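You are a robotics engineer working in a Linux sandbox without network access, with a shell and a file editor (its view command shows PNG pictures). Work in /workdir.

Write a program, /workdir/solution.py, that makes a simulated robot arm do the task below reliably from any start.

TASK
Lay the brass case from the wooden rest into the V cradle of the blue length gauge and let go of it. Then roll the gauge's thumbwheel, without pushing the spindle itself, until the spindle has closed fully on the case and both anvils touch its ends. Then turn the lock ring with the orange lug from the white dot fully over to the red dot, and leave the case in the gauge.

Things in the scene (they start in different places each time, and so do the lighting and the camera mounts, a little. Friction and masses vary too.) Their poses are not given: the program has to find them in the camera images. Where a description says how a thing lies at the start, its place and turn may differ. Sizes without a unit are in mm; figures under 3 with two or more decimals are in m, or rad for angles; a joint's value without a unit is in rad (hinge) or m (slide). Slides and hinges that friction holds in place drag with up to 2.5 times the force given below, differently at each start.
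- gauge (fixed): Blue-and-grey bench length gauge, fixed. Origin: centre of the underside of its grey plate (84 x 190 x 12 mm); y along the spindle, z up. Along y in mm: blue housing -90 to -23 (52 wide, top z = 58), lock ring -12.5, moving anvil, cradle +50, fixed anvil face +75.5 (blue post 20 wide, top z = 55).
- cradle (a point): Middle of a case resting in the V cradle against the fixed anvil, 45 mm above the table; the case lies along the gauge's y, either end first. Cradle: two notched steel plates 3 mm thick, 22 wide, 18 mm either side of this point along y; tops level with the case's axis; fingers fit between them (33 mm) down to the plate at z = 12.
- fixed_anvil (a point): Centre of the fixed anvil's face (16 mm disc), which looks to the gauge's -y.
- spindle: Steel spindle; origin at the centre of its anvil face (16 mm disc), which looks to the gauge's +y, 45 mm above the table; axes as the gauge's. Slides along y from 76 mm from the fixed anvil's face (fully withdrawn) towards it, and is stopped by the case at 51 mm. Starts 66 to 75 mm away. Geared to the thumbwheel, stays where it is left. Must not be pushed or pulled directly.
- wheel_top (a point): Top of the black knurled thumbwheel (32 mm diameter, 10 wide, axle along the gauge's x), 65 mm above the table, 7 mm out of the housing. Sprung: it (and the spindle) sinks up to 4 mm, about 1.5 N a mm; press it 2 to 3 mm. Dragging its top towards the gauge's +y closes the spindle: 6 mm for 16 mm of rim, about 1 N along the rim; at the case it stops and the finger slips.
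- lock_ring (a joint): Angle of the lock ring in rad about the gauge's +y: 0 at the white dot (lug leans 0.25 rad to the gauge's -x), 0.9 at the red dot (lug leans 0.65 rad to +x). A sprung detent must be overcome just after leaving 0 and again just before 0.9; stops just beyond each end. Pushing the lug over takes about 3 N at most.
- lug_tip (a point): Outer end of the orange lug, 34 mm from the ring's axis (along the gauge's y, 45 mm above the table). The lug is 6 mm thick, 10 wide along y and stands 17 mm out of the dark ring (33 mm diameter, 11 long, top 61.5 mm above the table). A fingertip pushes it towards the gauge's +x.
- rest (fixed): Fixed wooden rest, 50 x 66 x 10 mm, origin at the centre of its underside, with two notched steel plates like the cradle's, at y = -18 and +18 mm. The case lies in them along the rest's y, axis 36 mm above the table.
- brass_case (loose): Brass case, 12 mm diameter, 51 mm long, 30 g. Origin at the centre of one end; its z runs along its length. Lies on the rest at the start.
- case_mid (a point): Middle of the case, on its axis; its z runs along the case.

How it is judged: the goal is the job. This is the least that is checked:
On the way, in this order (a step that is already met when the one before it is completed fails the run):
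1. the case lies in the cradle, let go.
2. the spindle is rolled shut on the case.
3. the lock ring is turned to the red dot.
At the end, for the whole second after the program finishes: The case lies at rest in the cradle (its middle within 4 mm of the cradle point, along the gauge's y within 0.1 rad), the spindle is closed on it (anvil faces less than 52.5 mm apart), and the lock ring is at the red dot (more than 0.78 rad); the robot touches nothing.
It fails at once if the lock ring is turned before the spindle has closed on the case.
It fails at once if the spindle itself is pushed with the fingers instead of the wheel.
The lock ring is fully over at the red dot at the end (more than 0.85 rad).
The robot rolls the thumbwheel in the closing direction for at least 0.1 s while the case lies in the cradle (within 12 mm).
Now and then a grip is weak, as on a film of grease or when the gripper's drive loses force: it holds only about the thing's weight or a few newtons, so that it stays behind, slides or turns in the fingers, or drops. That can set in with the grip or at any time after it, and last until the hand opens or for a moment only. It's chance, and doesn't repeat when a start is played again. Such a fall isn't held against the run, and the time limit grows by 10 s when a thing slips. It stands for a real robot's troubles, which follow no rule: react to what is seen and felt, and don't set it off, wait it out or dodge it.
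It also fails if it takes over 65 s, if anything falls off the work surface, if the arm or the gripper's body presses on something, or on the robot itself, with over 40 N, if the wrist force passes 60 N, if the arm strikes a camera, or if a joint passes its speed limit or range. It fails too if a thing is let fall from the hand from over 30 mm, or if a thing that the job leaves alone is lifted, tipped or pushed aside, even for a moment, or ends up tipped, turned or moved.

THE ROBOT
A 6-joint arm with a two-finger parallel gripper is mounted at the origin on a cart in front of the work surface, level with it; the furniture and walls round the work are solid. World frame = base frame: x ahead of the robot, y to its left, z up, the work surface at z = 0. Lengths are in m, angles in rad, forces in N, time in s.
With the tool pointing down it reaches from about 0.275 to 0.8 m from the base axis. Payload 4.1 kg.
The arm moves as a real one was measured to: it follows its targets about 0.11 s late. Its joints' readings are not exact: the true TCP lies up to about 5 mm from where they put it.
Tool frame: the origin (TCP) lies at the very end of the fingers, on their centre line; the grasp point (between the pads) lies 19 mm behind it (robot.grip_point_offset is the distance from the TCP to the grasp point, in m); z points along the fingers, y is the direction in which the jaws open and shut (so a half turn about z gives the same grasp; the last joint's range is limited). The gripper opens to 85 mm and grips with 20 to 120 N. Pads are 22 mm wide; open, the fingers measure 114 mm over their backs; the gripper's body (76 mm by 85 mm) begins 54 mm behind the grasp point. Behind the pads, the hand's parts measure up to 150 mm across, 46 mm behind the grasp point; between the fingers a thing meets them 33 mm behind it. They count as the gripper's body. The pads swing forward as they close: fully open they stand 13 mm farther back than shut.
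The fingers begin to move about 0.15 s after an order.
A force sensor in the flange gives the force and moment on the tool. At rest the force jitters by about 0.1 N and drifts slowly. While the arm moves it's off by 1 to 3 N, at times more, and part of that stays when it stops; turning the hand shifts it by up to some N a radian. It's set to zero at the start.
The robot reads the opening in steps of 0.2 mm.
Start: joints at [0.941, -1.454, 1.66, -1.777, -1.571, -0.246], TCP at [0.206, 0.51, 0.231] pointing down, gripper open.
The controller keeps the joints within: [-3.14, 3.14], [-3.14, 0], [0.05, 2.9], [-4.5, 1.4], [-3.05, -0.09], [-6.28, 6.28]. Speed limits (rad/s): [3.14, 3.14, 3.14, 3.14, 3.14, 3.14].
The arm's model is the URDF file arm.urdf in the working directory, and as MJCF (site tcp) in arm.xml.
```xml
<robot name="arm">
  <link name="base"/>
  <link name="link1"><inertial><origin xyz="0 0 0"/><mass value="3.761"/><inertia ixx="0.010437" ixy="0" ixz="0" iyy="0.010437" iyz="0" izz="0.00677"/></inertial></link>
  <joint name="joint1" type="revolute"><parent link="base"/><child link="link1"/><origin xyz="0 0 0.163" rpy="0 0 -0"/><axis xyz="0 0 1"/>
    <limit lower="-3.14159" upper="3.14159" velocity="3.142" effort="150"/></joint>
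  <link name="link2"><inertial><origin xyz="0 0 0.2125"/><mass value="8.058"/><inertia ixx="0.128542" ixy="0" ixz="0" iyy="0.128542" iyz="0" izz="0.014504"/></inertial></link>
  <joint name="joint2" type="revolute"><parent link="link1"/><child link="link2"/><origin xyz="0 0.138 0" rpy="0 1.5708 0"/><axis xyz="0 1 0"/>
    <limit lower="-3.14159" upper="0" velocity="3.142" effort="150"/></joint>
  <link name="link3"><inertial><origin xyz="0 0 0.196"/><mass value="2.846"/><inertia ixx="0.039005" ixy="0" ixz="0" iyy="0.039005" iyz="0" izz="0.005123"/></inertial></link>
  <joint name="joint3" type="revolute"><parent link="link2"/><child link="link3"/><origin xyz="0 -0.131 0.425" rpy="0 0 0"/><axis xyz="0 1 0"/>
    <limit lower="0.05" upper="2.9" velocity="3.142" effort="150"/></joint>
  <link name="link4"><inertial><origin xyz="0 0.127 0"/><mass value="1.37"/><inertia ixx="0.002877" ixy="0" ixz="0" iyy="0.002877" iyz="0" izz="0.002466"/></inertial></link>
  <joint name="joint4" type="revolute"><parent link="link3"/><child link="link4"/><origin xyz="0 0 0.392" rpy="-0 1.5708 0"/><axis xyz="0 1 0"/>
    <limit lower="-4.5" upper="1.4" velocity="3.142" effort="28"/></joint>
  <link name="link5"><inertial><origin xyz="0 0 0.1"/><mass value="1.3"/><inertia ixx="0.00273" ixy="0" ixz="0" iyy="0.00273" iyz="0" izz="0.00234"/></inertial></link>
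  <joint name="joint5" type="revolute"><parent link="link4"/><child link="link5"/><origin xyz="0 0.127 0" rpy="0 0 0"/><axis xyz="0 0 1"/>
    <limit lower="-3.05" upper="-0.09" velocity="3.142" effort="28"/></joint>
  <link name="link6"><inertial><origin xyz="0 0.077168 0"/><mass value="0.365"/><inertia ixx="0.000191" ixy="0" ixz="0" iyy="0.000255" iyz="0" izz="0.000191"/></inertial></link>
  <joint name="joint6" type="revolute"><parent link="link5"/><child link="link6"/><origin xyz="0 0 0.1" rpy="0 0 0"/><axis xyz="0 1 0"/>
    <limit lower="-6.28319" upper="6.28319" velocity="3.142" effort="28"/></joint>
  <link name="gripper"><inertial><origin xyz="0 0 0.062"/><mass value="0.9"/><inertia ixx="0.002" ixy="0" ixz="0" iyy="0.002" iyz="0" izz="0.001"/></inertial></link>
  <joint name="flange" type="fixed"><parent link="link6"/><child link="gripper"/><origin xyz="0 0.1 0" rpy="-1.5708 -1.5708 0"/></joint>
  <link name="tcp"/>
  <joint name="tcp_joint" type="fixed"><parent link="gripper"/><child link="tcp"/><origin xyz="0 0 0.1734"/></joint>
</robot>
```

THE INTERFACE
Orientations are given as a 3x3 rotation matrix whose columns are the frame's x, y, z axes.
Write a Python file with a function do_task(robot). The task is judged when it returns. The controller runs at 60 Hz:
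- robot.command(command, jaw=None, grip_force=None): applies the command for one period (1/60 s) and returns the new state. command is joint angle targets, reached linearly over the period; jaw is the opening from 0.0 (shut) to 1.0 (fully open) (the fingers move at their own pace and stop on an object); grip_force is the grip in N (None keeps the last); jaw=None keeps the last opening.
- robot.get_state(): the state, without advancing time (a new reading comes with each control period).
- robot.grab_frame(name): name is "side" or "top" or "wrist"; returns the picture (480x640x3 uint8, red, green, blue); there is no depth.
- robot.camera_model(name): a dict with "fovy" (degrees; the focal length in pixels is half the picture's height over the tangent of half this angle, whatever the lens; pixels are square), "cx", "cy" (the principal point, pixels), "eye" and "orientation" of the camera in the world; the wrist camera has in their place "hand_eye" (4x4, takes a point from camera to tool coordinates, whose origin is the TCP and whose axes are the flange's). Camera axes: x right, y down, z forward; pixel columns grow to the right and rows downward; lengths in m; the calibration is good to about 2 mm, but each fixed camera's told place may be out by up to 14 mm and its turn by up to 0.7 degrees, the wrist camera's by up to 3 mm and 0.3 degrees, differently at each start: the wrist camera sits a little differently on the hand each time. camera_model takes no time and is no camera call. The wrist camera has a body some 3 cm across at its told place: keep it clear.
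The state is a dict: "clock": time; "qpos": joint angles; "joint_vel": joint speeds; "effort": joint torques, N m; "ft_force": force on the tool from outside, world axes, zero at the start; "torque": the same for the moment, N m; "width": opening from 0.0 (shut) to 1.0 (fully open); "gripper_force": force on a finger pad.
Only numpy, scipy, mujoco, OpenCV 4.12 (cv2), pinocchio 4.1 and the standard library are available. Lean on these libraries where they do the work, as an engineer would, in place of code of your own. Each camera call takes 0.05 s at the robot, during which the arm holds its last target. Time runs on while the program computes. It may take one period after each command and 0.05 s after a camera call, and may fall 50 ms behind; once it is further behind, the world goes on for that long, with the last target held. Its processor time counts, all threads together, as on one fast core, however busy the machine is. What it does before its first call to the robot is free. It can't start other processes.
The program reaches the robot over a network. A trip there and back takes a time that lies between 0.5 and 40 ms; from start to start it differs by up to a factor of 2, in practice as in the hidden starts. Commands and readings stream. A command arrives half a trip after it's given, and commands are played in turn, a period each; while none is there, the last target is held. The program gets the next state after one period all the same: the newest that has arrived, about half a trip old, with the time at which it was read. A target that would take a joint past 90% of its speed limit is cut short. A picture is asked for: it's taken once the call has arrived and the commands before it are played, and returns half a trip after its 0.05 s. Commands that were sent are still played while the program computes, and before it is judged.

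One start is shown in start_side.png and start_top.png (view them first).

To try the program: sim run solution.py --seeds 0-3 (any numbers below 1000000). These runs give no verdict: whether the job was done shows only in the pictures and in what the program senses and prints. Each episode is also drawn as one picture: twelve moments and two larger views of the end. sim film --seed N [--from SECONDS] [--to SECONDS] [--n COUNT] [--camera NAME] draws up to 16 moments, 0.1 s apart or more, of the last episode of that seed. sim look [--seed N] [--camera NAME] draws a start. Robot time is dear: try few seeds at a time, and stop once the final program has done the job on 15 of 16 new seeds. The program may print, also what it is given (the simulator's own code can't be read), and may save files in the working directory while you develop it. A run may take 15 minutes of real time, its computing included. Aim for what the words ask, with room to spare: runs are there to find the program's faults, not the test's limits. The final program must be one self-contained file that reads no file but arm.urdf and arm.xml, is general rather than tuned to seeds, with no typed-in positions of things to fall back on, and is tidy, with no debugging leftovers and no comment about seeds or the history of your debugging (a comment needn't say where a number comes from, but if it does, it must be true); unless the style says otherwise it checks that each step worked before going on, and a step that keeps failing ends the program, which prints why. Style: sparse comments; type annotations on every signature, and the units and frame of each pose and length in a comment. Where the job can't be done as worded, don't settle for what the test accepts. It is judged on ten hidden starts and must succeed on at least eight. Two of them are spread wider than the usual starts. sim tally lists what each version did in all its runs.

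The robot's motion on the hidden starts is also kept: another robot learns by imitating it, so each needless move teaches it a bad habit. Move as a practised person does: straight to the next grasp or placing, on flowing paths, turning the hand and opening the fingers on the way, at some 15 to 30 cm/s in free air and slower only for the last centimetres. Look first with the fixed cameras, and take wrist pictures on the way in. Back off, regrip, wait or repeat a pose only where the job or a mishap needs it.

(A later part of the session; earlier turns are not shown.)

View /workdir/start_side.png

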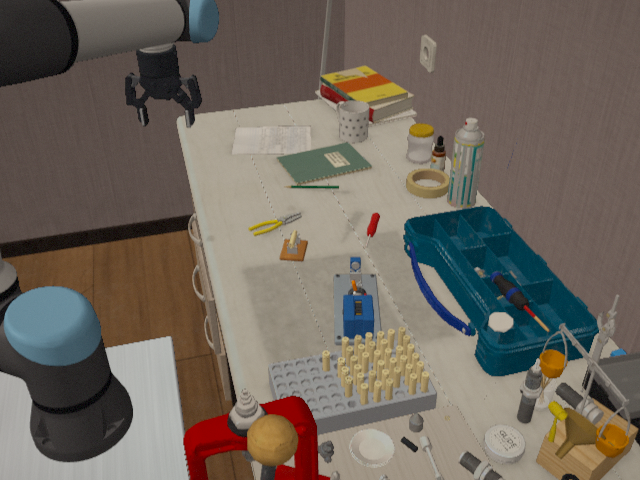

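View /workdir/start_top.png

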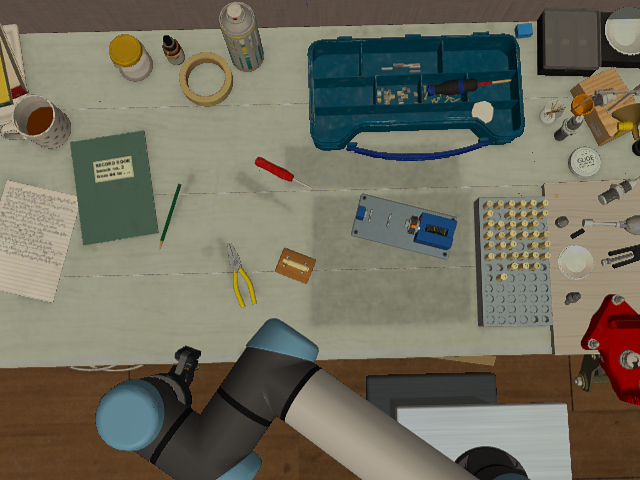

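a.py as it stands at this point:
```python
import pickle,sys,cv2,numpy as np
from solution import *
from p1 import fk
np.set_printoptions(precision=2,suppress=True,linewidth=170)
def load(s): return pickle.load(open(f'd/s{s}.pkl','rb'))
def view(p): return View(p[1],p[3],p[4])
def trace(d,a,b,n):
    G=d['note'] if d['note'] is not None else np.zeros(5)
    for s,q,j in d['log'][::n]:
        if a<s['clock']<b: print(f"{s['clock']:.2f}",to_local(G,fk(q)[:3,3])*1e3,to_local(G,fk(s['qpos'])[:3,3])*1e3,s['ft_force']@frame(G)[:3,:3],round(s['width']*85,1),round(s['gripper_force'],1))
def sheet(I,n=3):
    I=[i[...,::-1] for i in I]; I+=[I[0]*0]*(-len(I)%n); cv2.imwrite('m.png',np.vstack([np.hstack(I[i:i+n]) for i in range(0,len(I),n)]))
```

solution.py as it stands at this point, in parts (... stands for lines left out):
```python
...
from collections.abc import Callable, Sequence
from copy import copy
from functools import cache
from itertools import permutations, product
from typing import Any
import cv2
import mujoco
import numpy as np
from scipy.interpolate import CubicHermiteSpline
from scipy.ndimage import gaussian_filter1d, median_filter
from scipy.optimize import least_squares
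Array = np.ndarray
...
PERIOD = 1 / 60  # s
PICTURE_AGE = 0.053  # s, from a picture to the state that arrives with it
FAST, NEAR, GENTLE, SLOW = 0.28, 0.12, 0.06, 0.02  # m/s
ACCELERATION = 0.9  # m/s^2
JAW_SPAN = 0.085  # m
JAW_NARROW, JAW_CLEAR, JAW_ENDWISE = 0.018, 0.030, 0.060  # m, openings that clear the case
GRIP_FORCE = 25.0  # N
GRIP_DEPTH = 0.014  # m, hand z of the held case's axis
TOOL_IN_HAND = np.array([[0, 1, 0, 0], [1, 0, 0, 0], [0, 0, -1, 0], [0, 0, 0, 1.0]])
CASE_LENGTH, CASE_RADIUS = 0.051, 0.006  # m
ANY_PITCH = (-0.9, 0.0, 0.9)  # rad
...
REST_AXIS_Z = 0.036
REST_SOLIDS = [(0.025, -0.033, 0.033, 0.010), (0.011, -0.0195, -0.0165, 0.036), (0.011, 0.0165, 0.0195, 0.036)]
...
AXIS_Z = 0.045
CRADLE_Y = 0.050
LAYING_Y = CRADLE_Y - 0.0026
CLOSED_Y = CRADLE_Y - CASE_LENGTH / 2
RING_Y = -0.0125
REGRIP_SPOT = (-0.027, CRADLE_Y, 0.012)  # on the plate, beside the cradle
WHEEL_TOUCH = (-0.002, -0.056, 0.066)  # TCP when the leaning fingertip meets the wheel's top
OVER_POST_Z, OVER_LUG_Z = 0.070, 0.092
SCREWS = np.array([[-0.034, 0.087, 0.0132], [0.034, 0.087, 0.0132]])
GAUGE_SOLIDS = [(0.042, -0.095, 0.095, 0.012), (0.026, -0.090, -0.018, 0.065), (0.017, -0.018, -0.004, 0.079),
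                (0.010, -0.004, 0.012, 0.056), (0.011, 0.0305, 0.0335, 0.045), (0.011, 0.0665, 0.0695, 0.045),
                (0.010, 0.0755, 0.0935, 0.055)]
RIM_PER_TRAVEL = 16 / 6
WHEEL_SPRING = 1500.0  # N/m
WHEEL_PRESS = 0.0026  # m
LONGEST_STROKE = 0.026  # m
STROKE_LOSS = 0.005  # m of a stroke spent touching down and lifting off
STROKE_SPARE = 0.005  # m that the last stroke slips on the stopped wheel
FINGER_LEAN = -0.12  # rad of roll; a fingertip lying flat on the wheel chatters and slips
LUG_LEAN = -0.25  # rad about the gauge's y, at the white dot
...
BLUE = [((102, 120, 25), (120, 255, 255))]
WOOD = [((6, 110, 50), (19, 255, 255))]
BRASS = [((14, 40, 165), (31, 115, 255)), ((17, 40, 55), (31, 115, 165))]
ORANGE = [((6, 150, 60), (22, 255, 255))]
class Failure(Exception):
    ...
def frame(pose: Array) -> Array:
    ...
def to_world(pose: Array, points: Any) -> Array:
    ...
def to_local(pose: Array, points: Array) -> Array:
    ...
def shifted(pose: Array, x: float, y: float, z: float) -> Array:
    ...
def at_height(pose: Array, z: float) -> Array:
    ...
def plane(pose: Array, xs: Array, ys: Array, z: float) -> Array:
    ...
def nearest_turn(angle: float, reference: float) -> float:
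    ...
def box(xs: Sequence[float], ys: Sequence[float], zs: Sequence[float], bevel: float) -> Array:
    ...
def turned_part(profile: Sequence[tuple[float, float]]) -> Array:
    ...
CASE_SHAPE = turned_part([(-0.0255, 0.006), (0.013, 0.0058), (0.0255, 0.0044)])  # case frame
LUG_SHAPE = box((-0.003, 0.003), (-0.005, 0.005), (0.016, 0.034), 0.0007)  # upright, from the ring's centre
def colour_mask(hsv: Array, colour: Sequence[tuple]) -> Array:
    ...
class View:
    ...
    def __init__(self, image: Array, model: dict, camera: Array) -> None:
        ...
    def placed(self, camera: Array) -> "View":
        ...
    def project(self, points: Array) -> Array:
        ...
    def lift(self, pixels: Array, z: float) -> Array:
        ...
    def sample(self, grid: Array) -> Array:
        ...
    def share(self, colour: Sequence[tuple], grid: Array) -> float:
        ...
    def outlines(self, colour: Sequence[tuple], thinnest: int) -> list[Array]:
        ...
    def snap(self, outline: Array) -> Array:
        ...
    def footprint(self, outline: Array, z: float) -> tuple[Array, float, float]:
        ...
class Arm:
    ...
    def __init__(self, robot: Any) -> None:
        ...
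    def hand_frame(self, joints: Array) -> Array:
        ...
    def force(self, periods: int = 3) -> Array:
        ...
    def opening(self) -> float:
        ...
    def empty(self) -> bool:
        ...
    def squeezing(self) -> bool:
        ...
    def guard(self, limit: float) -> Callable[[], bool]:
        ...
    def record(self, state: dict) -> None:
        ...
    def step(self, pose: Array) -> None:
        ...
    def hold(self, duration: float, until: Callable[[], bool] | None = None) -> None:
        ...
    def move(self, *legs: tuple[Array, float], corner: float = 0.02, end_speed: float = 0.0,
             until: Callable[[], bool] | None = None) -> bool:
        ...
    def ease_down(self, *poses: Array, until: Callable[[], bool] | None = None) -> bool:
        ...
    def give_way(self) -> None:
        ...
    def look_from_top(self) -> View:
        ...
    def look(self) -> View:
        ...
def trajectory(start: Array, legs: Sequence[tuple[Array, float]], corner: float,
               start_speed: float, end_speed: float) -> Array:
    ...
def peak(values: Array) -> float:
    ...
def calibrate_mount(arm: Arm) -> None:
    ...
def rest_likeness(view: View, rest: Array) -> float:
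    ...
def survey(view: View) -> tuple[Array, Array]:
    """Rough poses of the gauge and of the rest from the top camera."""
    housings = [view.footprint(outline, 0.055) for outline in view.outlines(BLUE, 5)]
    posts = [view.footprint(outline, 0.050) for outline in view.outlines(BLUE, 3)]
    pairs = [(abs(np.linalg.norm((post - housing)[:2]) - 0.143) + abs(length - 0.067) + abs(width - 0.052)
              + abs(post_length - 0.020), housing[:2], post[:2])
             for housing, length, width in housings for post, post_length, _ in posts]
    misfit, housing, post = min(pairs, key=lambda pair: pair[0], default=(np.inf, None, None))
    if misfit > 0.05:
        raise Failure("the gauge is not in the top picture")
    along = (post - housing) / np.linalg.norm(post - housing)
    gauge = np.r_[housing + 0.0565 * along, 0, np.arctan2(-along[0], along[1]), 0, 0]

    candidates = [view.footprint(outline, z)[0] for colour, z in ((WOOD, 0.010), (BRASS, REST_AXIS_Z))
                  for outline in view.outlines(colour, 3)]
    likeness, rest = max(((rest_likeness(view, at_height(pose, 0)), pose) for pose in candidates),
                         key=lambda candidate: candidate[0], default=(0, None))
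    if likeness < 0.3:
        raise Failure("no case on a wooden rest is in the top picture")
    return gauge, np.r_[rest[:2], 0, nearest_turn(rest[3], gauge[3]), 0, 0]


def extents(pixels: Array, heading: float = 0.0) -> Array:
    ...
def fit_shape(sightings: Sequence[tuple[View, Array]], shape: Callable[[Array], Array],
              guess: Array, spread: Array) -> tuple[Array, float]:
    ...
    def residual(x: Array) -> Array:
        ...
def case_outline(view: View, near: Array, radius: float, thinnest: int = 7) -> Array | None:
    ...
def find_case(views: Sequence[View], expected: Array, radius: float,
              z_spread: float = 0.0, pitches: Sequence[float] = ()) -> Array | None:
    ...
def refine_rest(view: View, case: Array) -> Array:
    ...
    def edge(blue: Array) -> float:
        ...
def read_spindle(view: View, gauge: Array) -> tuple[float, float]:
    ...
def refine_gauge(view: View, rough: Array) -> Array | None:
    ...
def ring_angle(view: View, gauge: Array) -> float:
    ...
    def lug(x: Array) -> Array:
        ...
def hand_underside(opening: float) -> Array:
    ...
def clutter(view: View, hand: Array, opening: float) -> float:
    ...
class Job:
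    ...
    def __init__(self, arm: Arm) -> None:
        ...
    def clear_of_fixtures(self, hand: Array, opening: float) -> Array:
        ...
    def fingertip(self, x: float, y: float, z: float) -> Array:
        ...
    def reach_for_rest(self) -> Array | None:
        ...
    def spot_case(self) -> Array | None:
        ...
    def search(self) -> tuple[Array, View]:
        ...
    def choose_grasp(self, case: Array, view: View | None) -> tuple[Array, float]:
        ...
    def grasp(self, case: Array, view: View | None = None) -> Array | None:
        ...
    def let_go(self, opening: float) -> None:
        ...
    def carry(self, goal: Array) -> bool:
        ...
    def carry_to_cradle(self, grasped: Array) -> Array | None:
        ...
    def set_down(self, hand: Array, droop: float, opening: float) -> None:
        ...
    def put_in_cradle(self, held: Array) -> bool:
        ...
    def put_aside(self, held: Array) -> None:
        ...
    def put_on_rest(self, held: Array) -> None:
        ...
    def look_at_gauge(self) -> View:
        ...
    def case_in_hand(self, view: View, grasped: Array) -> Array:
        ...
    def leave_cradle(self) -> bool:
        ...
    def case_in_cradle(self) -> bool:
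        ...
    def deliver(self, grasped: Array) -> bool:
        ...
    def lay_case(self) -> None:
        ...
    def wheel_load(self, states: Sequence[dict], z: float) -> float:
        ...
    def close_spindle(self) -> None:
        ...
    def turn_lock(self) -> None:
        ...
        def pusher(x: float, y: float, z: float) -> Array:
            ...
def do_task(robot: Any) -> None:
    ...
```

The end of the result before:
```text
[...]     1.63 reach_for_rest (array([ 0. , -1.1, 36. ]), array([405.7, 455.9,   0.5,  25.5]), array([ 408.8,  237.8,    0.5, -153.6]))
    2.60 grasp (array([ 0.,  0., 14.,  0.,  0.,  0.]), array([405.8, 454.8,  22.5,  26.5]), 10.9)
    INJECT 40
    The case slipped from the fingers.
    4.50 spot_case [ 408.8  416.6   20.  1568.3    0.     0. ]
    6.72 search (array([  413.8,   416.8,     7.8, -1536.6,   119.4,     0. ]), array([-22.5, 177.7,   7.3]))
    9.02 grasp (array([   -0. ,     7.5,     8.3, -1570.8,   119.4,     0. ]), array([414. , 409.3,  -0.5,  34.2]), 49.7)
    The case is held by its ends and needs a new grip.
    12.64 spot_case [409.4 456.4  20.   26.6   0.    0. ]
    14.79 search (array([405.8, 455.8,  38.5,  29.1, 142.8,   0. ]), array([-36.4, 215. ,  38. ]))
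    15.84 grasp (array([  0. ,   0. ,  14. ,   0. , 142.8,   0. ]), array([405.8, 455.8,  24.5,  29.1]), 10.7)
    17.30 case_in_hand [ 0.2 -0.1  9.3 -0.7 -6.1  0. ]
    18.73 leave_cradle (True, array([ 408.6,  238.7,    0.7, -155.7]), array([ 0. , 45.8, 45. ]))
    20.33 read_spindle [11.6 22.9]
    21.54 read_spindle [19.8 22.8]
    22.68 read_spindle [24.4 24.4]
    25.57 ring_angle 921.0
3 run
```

```bash
cd /workdir; sed -i 's/if likeness < 0.3:/if likeness < 0.4:/' solution.py; python -c "
from a import *
d=load(32);t=max(d['log'],key=lambda l:np.linalg.norm(l[0]['ft_force']))[0]['clock'];trace(d,t-.3,t+.1,4)"; awk 'length>120{print FILENAME": "FNR}' solution.py; sed -n '1,82p' solution.py; sed -n '/^@cache/,$p' solution.py
```

```text
8.02 [  0.42 254.73  17.71] [  0.46 254.75  32.54] [1.83 1.17 0.2 ] 59.9 0.0
8.08 [  0.42 254.73  12.96] [  0.41 254.72  25.08] [1.59 1.53 0.14] 59.9 0.0
8.15 [  0.42 254.73   9.69] [  0.38 254.68  18.69] [ 1.68  0.94 -0.3 ] 59.9 0.0
8.22 [  0.42 254.73   9.37] [  0.58 254.87  14.11] [-2.92 -2.6  24.7 ] 60.1 9.6
8.28 [  0.42 254.73   9.37] [  1.12 255.28  12.45] [ 2.18  0.76 -1.55] 59.9 0.0
"""Lay the brass case in the length gauge, roll the spindle shut and turn the lock ring.

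Units are m, rad, N and s unless a comment says px. Frames:
  world  the robot's base, as the joint readings place it
  gauge  origin under the middle of the plate, y along the spindle, z up
  rest   origin under the middle of the board, y along the case on it, z up
  case   origin in the middle of the case, y along it
  hand   origin at the TCP, x along the jaws' travel, y to the camera's side, z up the fingers
A pose is [x, y, z, yaw, pitch, roll] of a frame, in the world unless said otherwise:
yaw about z, then pitch about its own x, then roll about its own y.
"""
from collections.abc import Callable, Sequence
from copy import copy
from functools import cache
from itertools import permutations, product
from typing import Any

import cv2
import mujoco
import numpy as np
from scipy.interpolate import CubicHermiteSpline
from scipy.ndimage import gaussian_filter1d, median_filter
from scipy.optimize import least_squares

Array = np.ndarray
cv2.setNumThreads(1)

PERIOD = 1 / 60  # s
PICTURE_AGE = 0.053  # s, from a picture to the state that arrives with it
FAST, NEAR, GENTLE, SLOW = 0.28, 0.12, 0.06, 0.02  # m/s
ACCELERATION = 0.9  # m/s^2
JAW_SPAN = 0.085  # m
JAW_NARROW, JAW_CLEAR, JAW_ENDWISE = 0.018, 0.030, 0.060  # m, openings that clear the case
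GRIP_FORCE = 25.0  # N
GRIP_DEPTH = 0.014  # m, hand z of the held case's axis
TOOL_IN_HAND = np.array([[0, 1, 0, 0], [1, 0, 0, 0], [0, 0, -1, 0], [0, 0, 0, 1.0]])

CASE_LENGTH, CASE_RADIUS = 0.051, 0.006  # m
ANY_PITCH = (-0.9, 0.0, 0.9)  # rad

# m, rest frame; a solid is (half width, y from, y to, top z)
REST_AXIS_Z = 0.036
REST_SOLIDS = [(0.025, -0.033, 0.033, 0.010), (0.011, -0.0195, -0.0165, 0.036), (0.011, 0.0165, 0.0195, 0.036)]

# m, gauge frame
AXIS_Z = 0.045
CRADLE_Y = 0.050
LAYING_Y = CRADLE_Y - 0.0026
CLOSED_Y = CRADLE_Y - CASE_LENGTH / 2
RING_Y = -0.0125
REGRIP_SPOT = (-0.027, CRADLE_Y, 0.012)  # on the plate, beside the cradle
WHEEL_TOUCH = (-0.002, -0.056, 0.066)  # TCP when the leaning fingertip meets the wheel's top
OVER_POST_Z, OVER_LUG_Z = 0.070, 0.092
SCREWS = np.array([[-0.034, 0.087, 0.0132], [0.034, 0.087, 0.0132]])
GAUGE_SOLIDS = [(0.042, -0.095, 0.095, 0.012), (0.026, -0.090, -0.018, 0.065), (0.017, -0.018, -0.004, 0.079),
                (0.010, -0.004, 0.012, 0.056), (0.011, 0.0305, 0.0335, 0.045), (0.011, 0.0665, 0.0695, 0.045),
                (0.010, 0.0755, 0.0935, 0.055)]

RIM_PER_TRAVEL = 16 / 6
WHEEL_SPRING = 1500.0  # N/m
WHEEL_PRESS = 0.0026  # m
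LONGEST_STROKE = 0.026  # m
STROKE_LOSS = 0.005  # m of a stroke spent touching down and lifting off
STROKE_SPARE = 0.005  # m that the last stroke slips on the stopped wheel
FINGER_LEAN = -0.12  # rad of roll; a fingertip lying flat on the wheel chatters and slips
LUG_LEAN = -0.25  # rad about the gauge's y, at the white dot

# HSV bounds in a white-balanced picture
BLUE = [((102, 120, 25), (120, 255, 255))]
WOOD = [((6, 110, 50), (19, 255, 255))]
BRASS = [((14, 40, 165), (31, 115, 255)), ((17, 40, 55), (31, 115, 165))]
ORANGE = [((6, 150, 60), (22, 255, 255))]


class Failure(Exception):
    """A step that cannot be completed."""


def frame(pose: Array) -> Array:
    """4x4 frame-to-world transform (m) of a pose."""
    (cy, cp, cr), (sy, sp, sr) = np.cos(pose[3:]), np.sin(pose[3:])
    return np.array([[cy * cr - sy * sp * sr, -sy * cp, cy * sr + sy * sp * cr, pose[0]],
@cache
def hand_underside(opening: float) -> Array:
    """Points (m, hand frame) under the pads as they close from an opening (m), and under the parts behind them."""
    pad = opening / 2
    shut, setback = (CASE_LENGTH / 2, 0.003) if opening > CASE_LENGTH else (CASE_RADIUS, 0)
    tiers = [(shut - 0.001, pad + 0.008, 0.012, setback),  # x from, x to, half width in y, z
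             (pad, pad + 0.016, 0.009, setback + 0.004),
             (pad, pad + 0.020, 0.019, 0.037),
             (pad, pad + 0.037, 0.015, 0.044),
             (0, min(pad + 0.055, 0.075), 0.020, 0.063),
             (0, 0.043, 0.040, 0.070)]
    return np.vstack([plane(np.zeros(6), side * np.linspace(inner, outer, 8), np.linspace(-half, half, 13), z)
                      for inner, outer, half, z in tiers for side in (-1, 1)]).reshape(-1, 3)


def clutter(view: View, hand: Array, opening: float) -> float:
    """Share of the fingers' landing spots, at a hand pose and opening (m), that is not bare table."""
    xs = np.linspace((CASE_LENGTH / 2 if opening > CASE_LENGTH else CASE_RADIUS) + 0.002, opening / 2 + 0.019, 12)
    colours = view.sample(plane(hand, np.r_[-xs, xs], np.linspace(-0.013, 0.013, 14), 0))
    return float(np.mean(np.linalg.norm(colours - np.median(colours, axis=(0, 1)), axis=2) > 25))


class Job:
    """The steps of the task, with the poses of the gauge and the rest as last seen."""

    def __init__(self, arm: Arm) -> None:
        self.arm = arm
        self.gauge, self.rest = survey(arm.look_from_top())
        calibrate_mount(arm)

    def clear_of_fixtures(self, hand: Array, opening: float) -> Array:
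        """The hand pose, raised as far as needed to clear table, rest and gauge with this opening (m)."""
        points = to_world(hand, hand_underside(opening))
        depth = self.rest[2] - points[:, 2].min()
        for fixture, solids in ((self.rest, REST_SOLIDS), (self.gauge, GAUGE_SOLIDS)):
            x, y, z = to_local(fixture, points).T
            for half, start, stop, top in solids:
                depth = np.max(top - z[(np.abs(x) < half) & (y > start) & (y < stop)], initial=depth)
        return at_height(hand, hand[2] + max(depth + 0.002, 0))

    def fingertip(self, x: float, y: float, z: float) -> Array:
        """Pose of the leaning hand with its TCP at x, y, z (m, gauge frame)."""
        return shifted(self.gauge, x, y, z) + [0, 0, 0, 0, 0, FINGER_LEAN]

    def reach_for_rest(self) -> Array | None:
        """Go over the rest; returns the pose of the case on it."""
        self.arm.jaw = JAW_ENDWISE
        self.arm.ease_down(shifted(self.rest, 0, 0, 0.09))
        view = self.arm.look()
        case = find_case([view], shifted(self.rest, 0, 0, REST_AXIS_Z), 0.06, 0.002)
        if case is None:
            return None
        rest = refine_rest(view, case)
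        self.gauge[:3] += rest[:3] - self.rest[:3]  # the top camera errs alike on both
        self.rest = rest
        return find_case([view], shifted(rest, 0, 0, REST_AXIS_Z), 0.02)

    def spot_case(self) -> Array | None:
        """Rough pose of a stray case as the wrist camera, or else the top camera, sees it."""
        for look, thinnest in ((self.arm.look, 7), (self.arm.look_from_top, 3)):
            view, below = look(), at_height(self.arm.pose, 0.02)
            outline = case_outline(view, below, 0.35, thinnest)
            if outline is not None:
                return view.footprint(outline, below[2])[0]
        return None

    def search(self) -> tuple[Array, View]:
        """Go over a case that has got away; returns its pose once it lies still, and a view of it."""
        arm = self.arm
        arm.jaw = JAW_ENDWISE
        arm.move((np.r_[arm.pose[:2], 0.13, arm.pose[3], 0, 0], FAST))
        arm.hold(0.15)
        for _ in range(8):
            rough = self.spot_case()
            if rough is None:
                arm.move((np.r_[(2 * self.gauge[:2] + self.rest[:2]) / 3, 0.24, self.gauge[3:]], FAST))
                continue
            rough[3] = nearest_turn(rough[3], self.gauge[3])
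            views = []
            for along, z in ((-0.045, 0.11), (0, OVER_LUG_Z)):
                arm.ease_down(at_height(shifted(rough, 0, along, 0), z))
                views.append(arm.look())
            case = find_case(views, rough, 0.1, 0.02, ANY_PITCH)  # fits both views only if it has not moved
            if case is not None:
                return at_height(case, max(case[2], self.rest[2] + CASE_RADIUS)), views[0]
        raise Failure("the case has got away and is not seen lying still")

    def choose_grasp(self, case: Array, view: View | None) -> tuple[Array, float]:
        """Hand pose and opening (m): across the case, deep and near its middle if there is room, else by its ends."""
        grips = [(JAW_CLEAR, 0.0)]  # opening, turn
        if view is not None:
            endwise = nearest_turn(case[3] + np.pi / 2, self.rest[3]) - case[3]
            grips += [(JAW_NARROW, 0.0), (JAW_CLEAR, -0.4), (JAW_CLEAR, 0.4), (JAW_ENDWISE, endwise)]
        options = []
        for (opening, turn), offset in product(grips, np.linspace(-0.015, 0.015, 21)):
            if opening == JAW_ENDWISE and abs(offset) > 0.008:
                continue
            point = case[:3] if opening == JAW_ENDWISE else to_world(case, [0, offset, 0])
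            hand = np.r_[point - [0, 0, GRIP_DEPTH], case[3] + turn, 0, 0]
            hand = self.clear_of_fixtures(shifted(hand, 0, offset, 0) if opening == JAW_ENDWISE else hand, opening)
            depth = point[2] - hand[2]
            merit = depth - 0.3 * abs(offset) - 0.02 * abs(turn) + 0.1 * opening  # m
            if view is not None and case[2] < 0.014:
                merit -= 0.08 * clutter(view, at_height(hand, case[2]), opening)
            if depth > 0.001:
                options.append((merit, hand, opening))
        if not options:
            raise Failure("the case lies where the fingers cannot get round it")
        return max(options, key=lambda option: option[0])[1:]

    def grasp(self, case: Array, view: View | None = None) -> Array | None:
        """Take the case at this pose (a stray one comes with a view); returns its pose in the hand frame."""
        arm = self.arm
        hand, opening = self.choose_grasp(case, view)
        thickness = CASE_LENGTH if opening == JAW_ENDWISE else 2 * CASE_RADIUS
        arm.jaw = opening
        above = at_height(hand, case[2] + 0.024 if view is None else OVER_LUG_Z - 0.005)
        if abs(hand[3] - arm.pose[3]) > 0.7:  # a long turn shifts the force reading, so it comes before the guard
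            arm.move((at_height(hand, OVER_LUG_Z), FAST), end_speed=GENTLE)
        if arm.move((above, FAST), (at_height(hand, hand[2] + 0.008), NEAR), (hand, GENTLE),
                    corner=0.012, until=arm.guard(8)):
            arm.give_way()
        else:
            arm.jaw = 0
            arm.hold(0.6, until=arm.squeezing)
            if -0.006 < arm.opening() - thickness < 0.002:
                return np.r_[to_local(hand, case[:3]), case[3] - hand[3], case[4], 0]
            self.let_go(opening)
        arm.move((above, FAST), end_speed=NEAR)
        return None

    def let_go(self, opening: float) -> None:
        """Open the jaws to this width (m)."""
        free = self.arm.opening() + 0.005  # m
        self.arm.jaw = opening
        self.arm.hold(0.5, until=lambda: self.arm.opening() > free and not self.arm.squeezing())

    def carry(self, goal: Array) -> bool:
        """Lift the case and bring the hand to this pose; false if the case is lost or caught on the way."""
        arm = self.arm
        snagged = arm.guard(15)
        if not arm.ease_down(at_height(arm.pose, goal[2]), goal, until=lambda: arm.empty() or snagged()):
            return True
        if snagged():
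            arm.give_way()
            self.let_go(arm.opening() + 0.012)
        arm.move((at_height(arm.pose, goal[2]), FAST), end_speed=NEAR)
        return False

    def carry_to_cradle(self, grasped: Array) -> Array | None:
        """Bring the case over the cradle; takes and returns its pose in the hand frame, None if it is lost."""
        passes_low = to_local(self.gauge, self.arm.pose[:3])[1] > CLOSED_Y and abs(grasped[4]) < 0.3
        if not self.carry(shifted(self.gauge, 0, CRADLE_Y + 0.005, OVER_POST_Z if passes_low else OVER_LUG_Z)):
            return None
        held = self.case_in_hand(self.look_at_gauge(), grasped)
        return None if self.arm.empty() else held

    def set_down(self, hand: Array, droop: float, opening: float) -> None:
        """Lower to a hand pose, slowly from `droop` m earlier than for a level case, and open to `opening` m."""
        arm = self.arm
        hand = self.clear_of_fixtures(hand, opening)
        touched = arm.guard(5)
        if arm.move((at_height(hand, hand[2] + droop + 0.028), FAST),
                    (at_height(hand, hand[2] + droop + 0.005), NEAR), (hand, SLOW),
                    corner=0.012, until=lambda: arm.empty() or touched()):
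            arm.give_way()
        self.let_go(opening)

    def put_in_cradle(self, held: Array) -> bool:
        """Lay the case, held at this pose in the hand frame, in the cradle; false if the hold does not allow it."""
        hand = shifted(self.gauge, 0, LAYING_Y, AXIS_Z)
        hand[4] = np.clip(-held[4], -0.3, 0.3)
        hand = shifted(hand, 0, -held[1], -held[2])
        slant = abs(hand[4] + held[4])
        fall = self.clear_of_fixtures(hand, JAW_CLEAR)[2] - hand[2]  # m
        if slant > 0.25 or fall > 0.008 or abs(held[1]) > 0.008:
            return False
        self.set_down(hand, CASE_LENGTH / 2 * np.sin(slant), JAW_CLEAR)
        return True

    def put_aside(self, held: Array) -> None:
        """Set the case (pose in the hand frame) on the plate, where it tips flat between the pads."""
        low_end = CASE_LENGTH / 2 * abs(np.sin(held[4])) + CASE_RADIUS * abs(np.cos(held[4]))  # m below its middle
        hand = shifted(shifted(self.gauge, *REGRIP_SPOT), 0, np.clip(-held[1], -0.003, 0.003), low_end - held[2])
        self.arm.move((at_height(hand, self.arm.pose[2]), FAST), end_speed=GENTLE)
        self.set_down(hand, 0.004, JAW_NARROW)
        self.arm.hold(0.3)

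    def put_on_rest(self, held: Array) -> None:
        """Return a case held by its ends (pose in the hand frame) to the rest."""
        hand = shifted(self.rest, 0, 0, REST_AXIS_Z + 0.003)
        hand[3] = nearest_turn(self.rest[3] + np.pi / 2, self.arm.pose[3])
        hand = shifted(hand, 0, -held[1], -held[2])
        if self.carry(at_height(hand, OVER_LUG_Z)):
            self.set_down(hand, 0, JAW_ENDWISE)

    def look_at_gauge(self) -> View:
        for _ in range(3):
            view = self.arm.look()
            gauge = refine_gauge(view, self.gauge)
            if gauge is not None:
                self.gauge = gauge
                return view
        raise Failure("the gauge's screws are not in the wrist picture")

    def case_in_hand(self, view: View, grasped: Array) -> Array:
        """Pose of the held case in the hand frame; put a little low if the hold is unusual, so as not to ram it."""
        views = [view.placed(self.arm.mount)]
        held = find_case(views, grasped, 0.03, 0.005, [grasped[4]])
        if held is not None and -0.001 < held[2] - GRIP_DEPTH < 0.003 and abs(held[4]) < 0.1:
            level = find_case(views, at_height(grasped, GRIP_DEPTH), 0.03)
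            return held if level is None else level
        held = find_case(views, grasped, 0.03, 0.005, ANY_PITCH)
        held = grasped if held is None else held
        return at_height(held, held[2] - 0.0025)

    def leave_cradle(self) -> bool:
        """Rise towards the wheel, checking on the way that the case lies in the cradle."""
        arm = self.arm
        arm.move((at_height(arm.pose, OVER_POST_Z), FAST), (shifted(self.gauge, 0, 0.015, OVER_LUG_Z), FAST),
                 end_speed=GENTLE)
        return self.case_in_cradle() or self.case_in_cradle()  # the first picture may be blurred

    def case_in_cradle(self) -> bool:
        case = find_case([self.arm.look()], shifted(self.gauge, 0, LAYING_Y, AXIS_Z), 0.02)
        if case is None:
            return False
        x, y, _ = to_local(self.gauge, case[:3])
        return bool(abs(x) < 0.002 and abs(y - LAYING_Y) < 0.0045 and abs(case[3] - self.gauge[3]) < 0.07)

    def deliver(self, grasped: Array) -> bool:
        """Take the case (pose in the hand frame) to the cradle; false if it must be picked up again."""
        if self.arm.opening() > JAW_CLEAR:
            print("The case is held by its ends and needs a new grip.")
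            self.put_on_rest(grasped)
        elif (held := self.carry_to_cradle(grasped)) is None:
            print("The case slipped from the fingers.")
        elif not self.put_in_cradle(held):
            print("The case is held askew and needs a new grip.")
            self.put_aside(held)
        elif not self.leave_cradle():
            print("The case does not lie in the cradle.")
        else:
            return True
        return False

    def lay_case(self) -> None:
        case = self.reach_for_rest()
        for _ in range(6):
            grasped = self.grasp(*self.search()) if case is None else self.grasp(case)
            if grasped is None:
                print("The grasp missed the case.")
            elif self.deliver(grasped):
                return
            case = None
        raise Failure("the case could not be laid in the cradle")

    def wheel_load(self, states: Sequence[dict], z: float) -> float:
        """Mean upward force (N) in a stroke at gauge height z (m), less that in the air just before."""
        heights = np.array([self.arm.hand_frame(s["qpos"])[2, 3] for s in states]) - self.gauge[2] - z
        forces = np.array([s["ft_force"][2] for s in states])
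        return float(forces[heights < heights.min() + 0.0003].mean() - forces[heights > 0.004][-20:].mean())

    def close_spindle(self) -> None:
        arm = self.arm
        arm.jaw = 0
        x, middle, touch = WHEEL_TOUCH
        low, high = touch - WHEEL_PRESS, touch + 0.004  # m, gauge z
        approach = [(self.fingertip(x, RING_Y - 0.025, OVER_LUG_Z), FAST)]
        face = 0.0  # m, gauge y
        for _ in range(10):
            needed = RIM_PER_TRAVEL * max(CLOSED_Y - face, 0) + STROKE_LOSS  # m of stroke
            half = min(needed + STROKE_SPARE, LONGEST_STROKE) / 2
            start = len(arm.states)
            blocked = arm.move(*approach, (self.fingertip(x, middle - half, high), FAST),
                               (self.fingertip(x, middle - half, low), 0.04),
                               (self.fingertip(x, middle + half, low), 0.05),
                               (self.fingertip(x, middle + half, high), GENTLE),
                               corner=0.002, until=arm.guard(12))
            approach = []
            if blocked:
                low += 0.001
                arm.move((at_height(arm.pose, self.gauge[2] + high), NEAR))
                continue
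            low += np.clip(self.wheel_load(arm.states[start:], low) / WHEEL_SPRING - WHEEL_PRESS, -0.001, 0.001) / 2
            unhindered = face + (2 * half - STROKE_LOSS) / RIM_PER_TRAVEL  # m, gauge y
            face, case_end = read_spindle(arm.look(), self.gauge)
            if case_end > CLOSED_Y + 0.003:
                raise Failure("the case has left the cradle")
            if CLOSED_Y - 0.0009 < face < unhindered - 0.0007 and case_end - face < 0.0005:
                return
        raise Failure("the spindle does not close on the case")

    def turn_lock(self) -> None:
        """Push the lug over with the flat edges of the pads; the fingers' stepped backs would wedge on it."""
        def pusher(x: float, y: float, z: float) -> Array:
            """Pose of the hand turned to the gauge's +x, with its TCP at x, y, z (m, gauge frame)."""
            return shifted(self.gauge, x, y, z) + [0, 0, 0, -np.pi / 2, -FINGER_LEAN, 0]

        arm = self.arm
        clear_x, stop_x, z = -0.030, 0.0065, 0.0685  # m, TCP in the gauge frame
        approach = [(pusher(clear_x, RING_Y - 0.028, z + 0.003), FAST)]
        for attempt in range(3):
            end_x = stop_x + 0.0012 * attempt
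            arm.move(*approach, (pusher(clear_x, RING_Y, z), NEAR), (pusher(end_x - 0.004, RING_Y, z), 0.05),
                     (pusher(end_x, RING_Y, z), SLOW), corner=0.008, until=arm.guard(15))
            approach = []
            arm.hold(0.15)
            arm.move((pusher(-0.002, RING_Y, z + 0.006), NEAR), (pusher(-0.010, RING_Y, OVER_LUG_Z), NEAR))
            arm.hold(0.1)
            if ring_angle(arm.look(), self.gauge) > 0.86:
                return
        raise Failure("the lock ring does not stay at the red dot")


def do_task(robot: Any) -> None:
    try:
        job = Job(Arm(robot))
        job.lay_case()
        job.close_spindle()
        job.turn_lock()
    except Failure as failure:
        print(f"Stopped: {failure}.")
```

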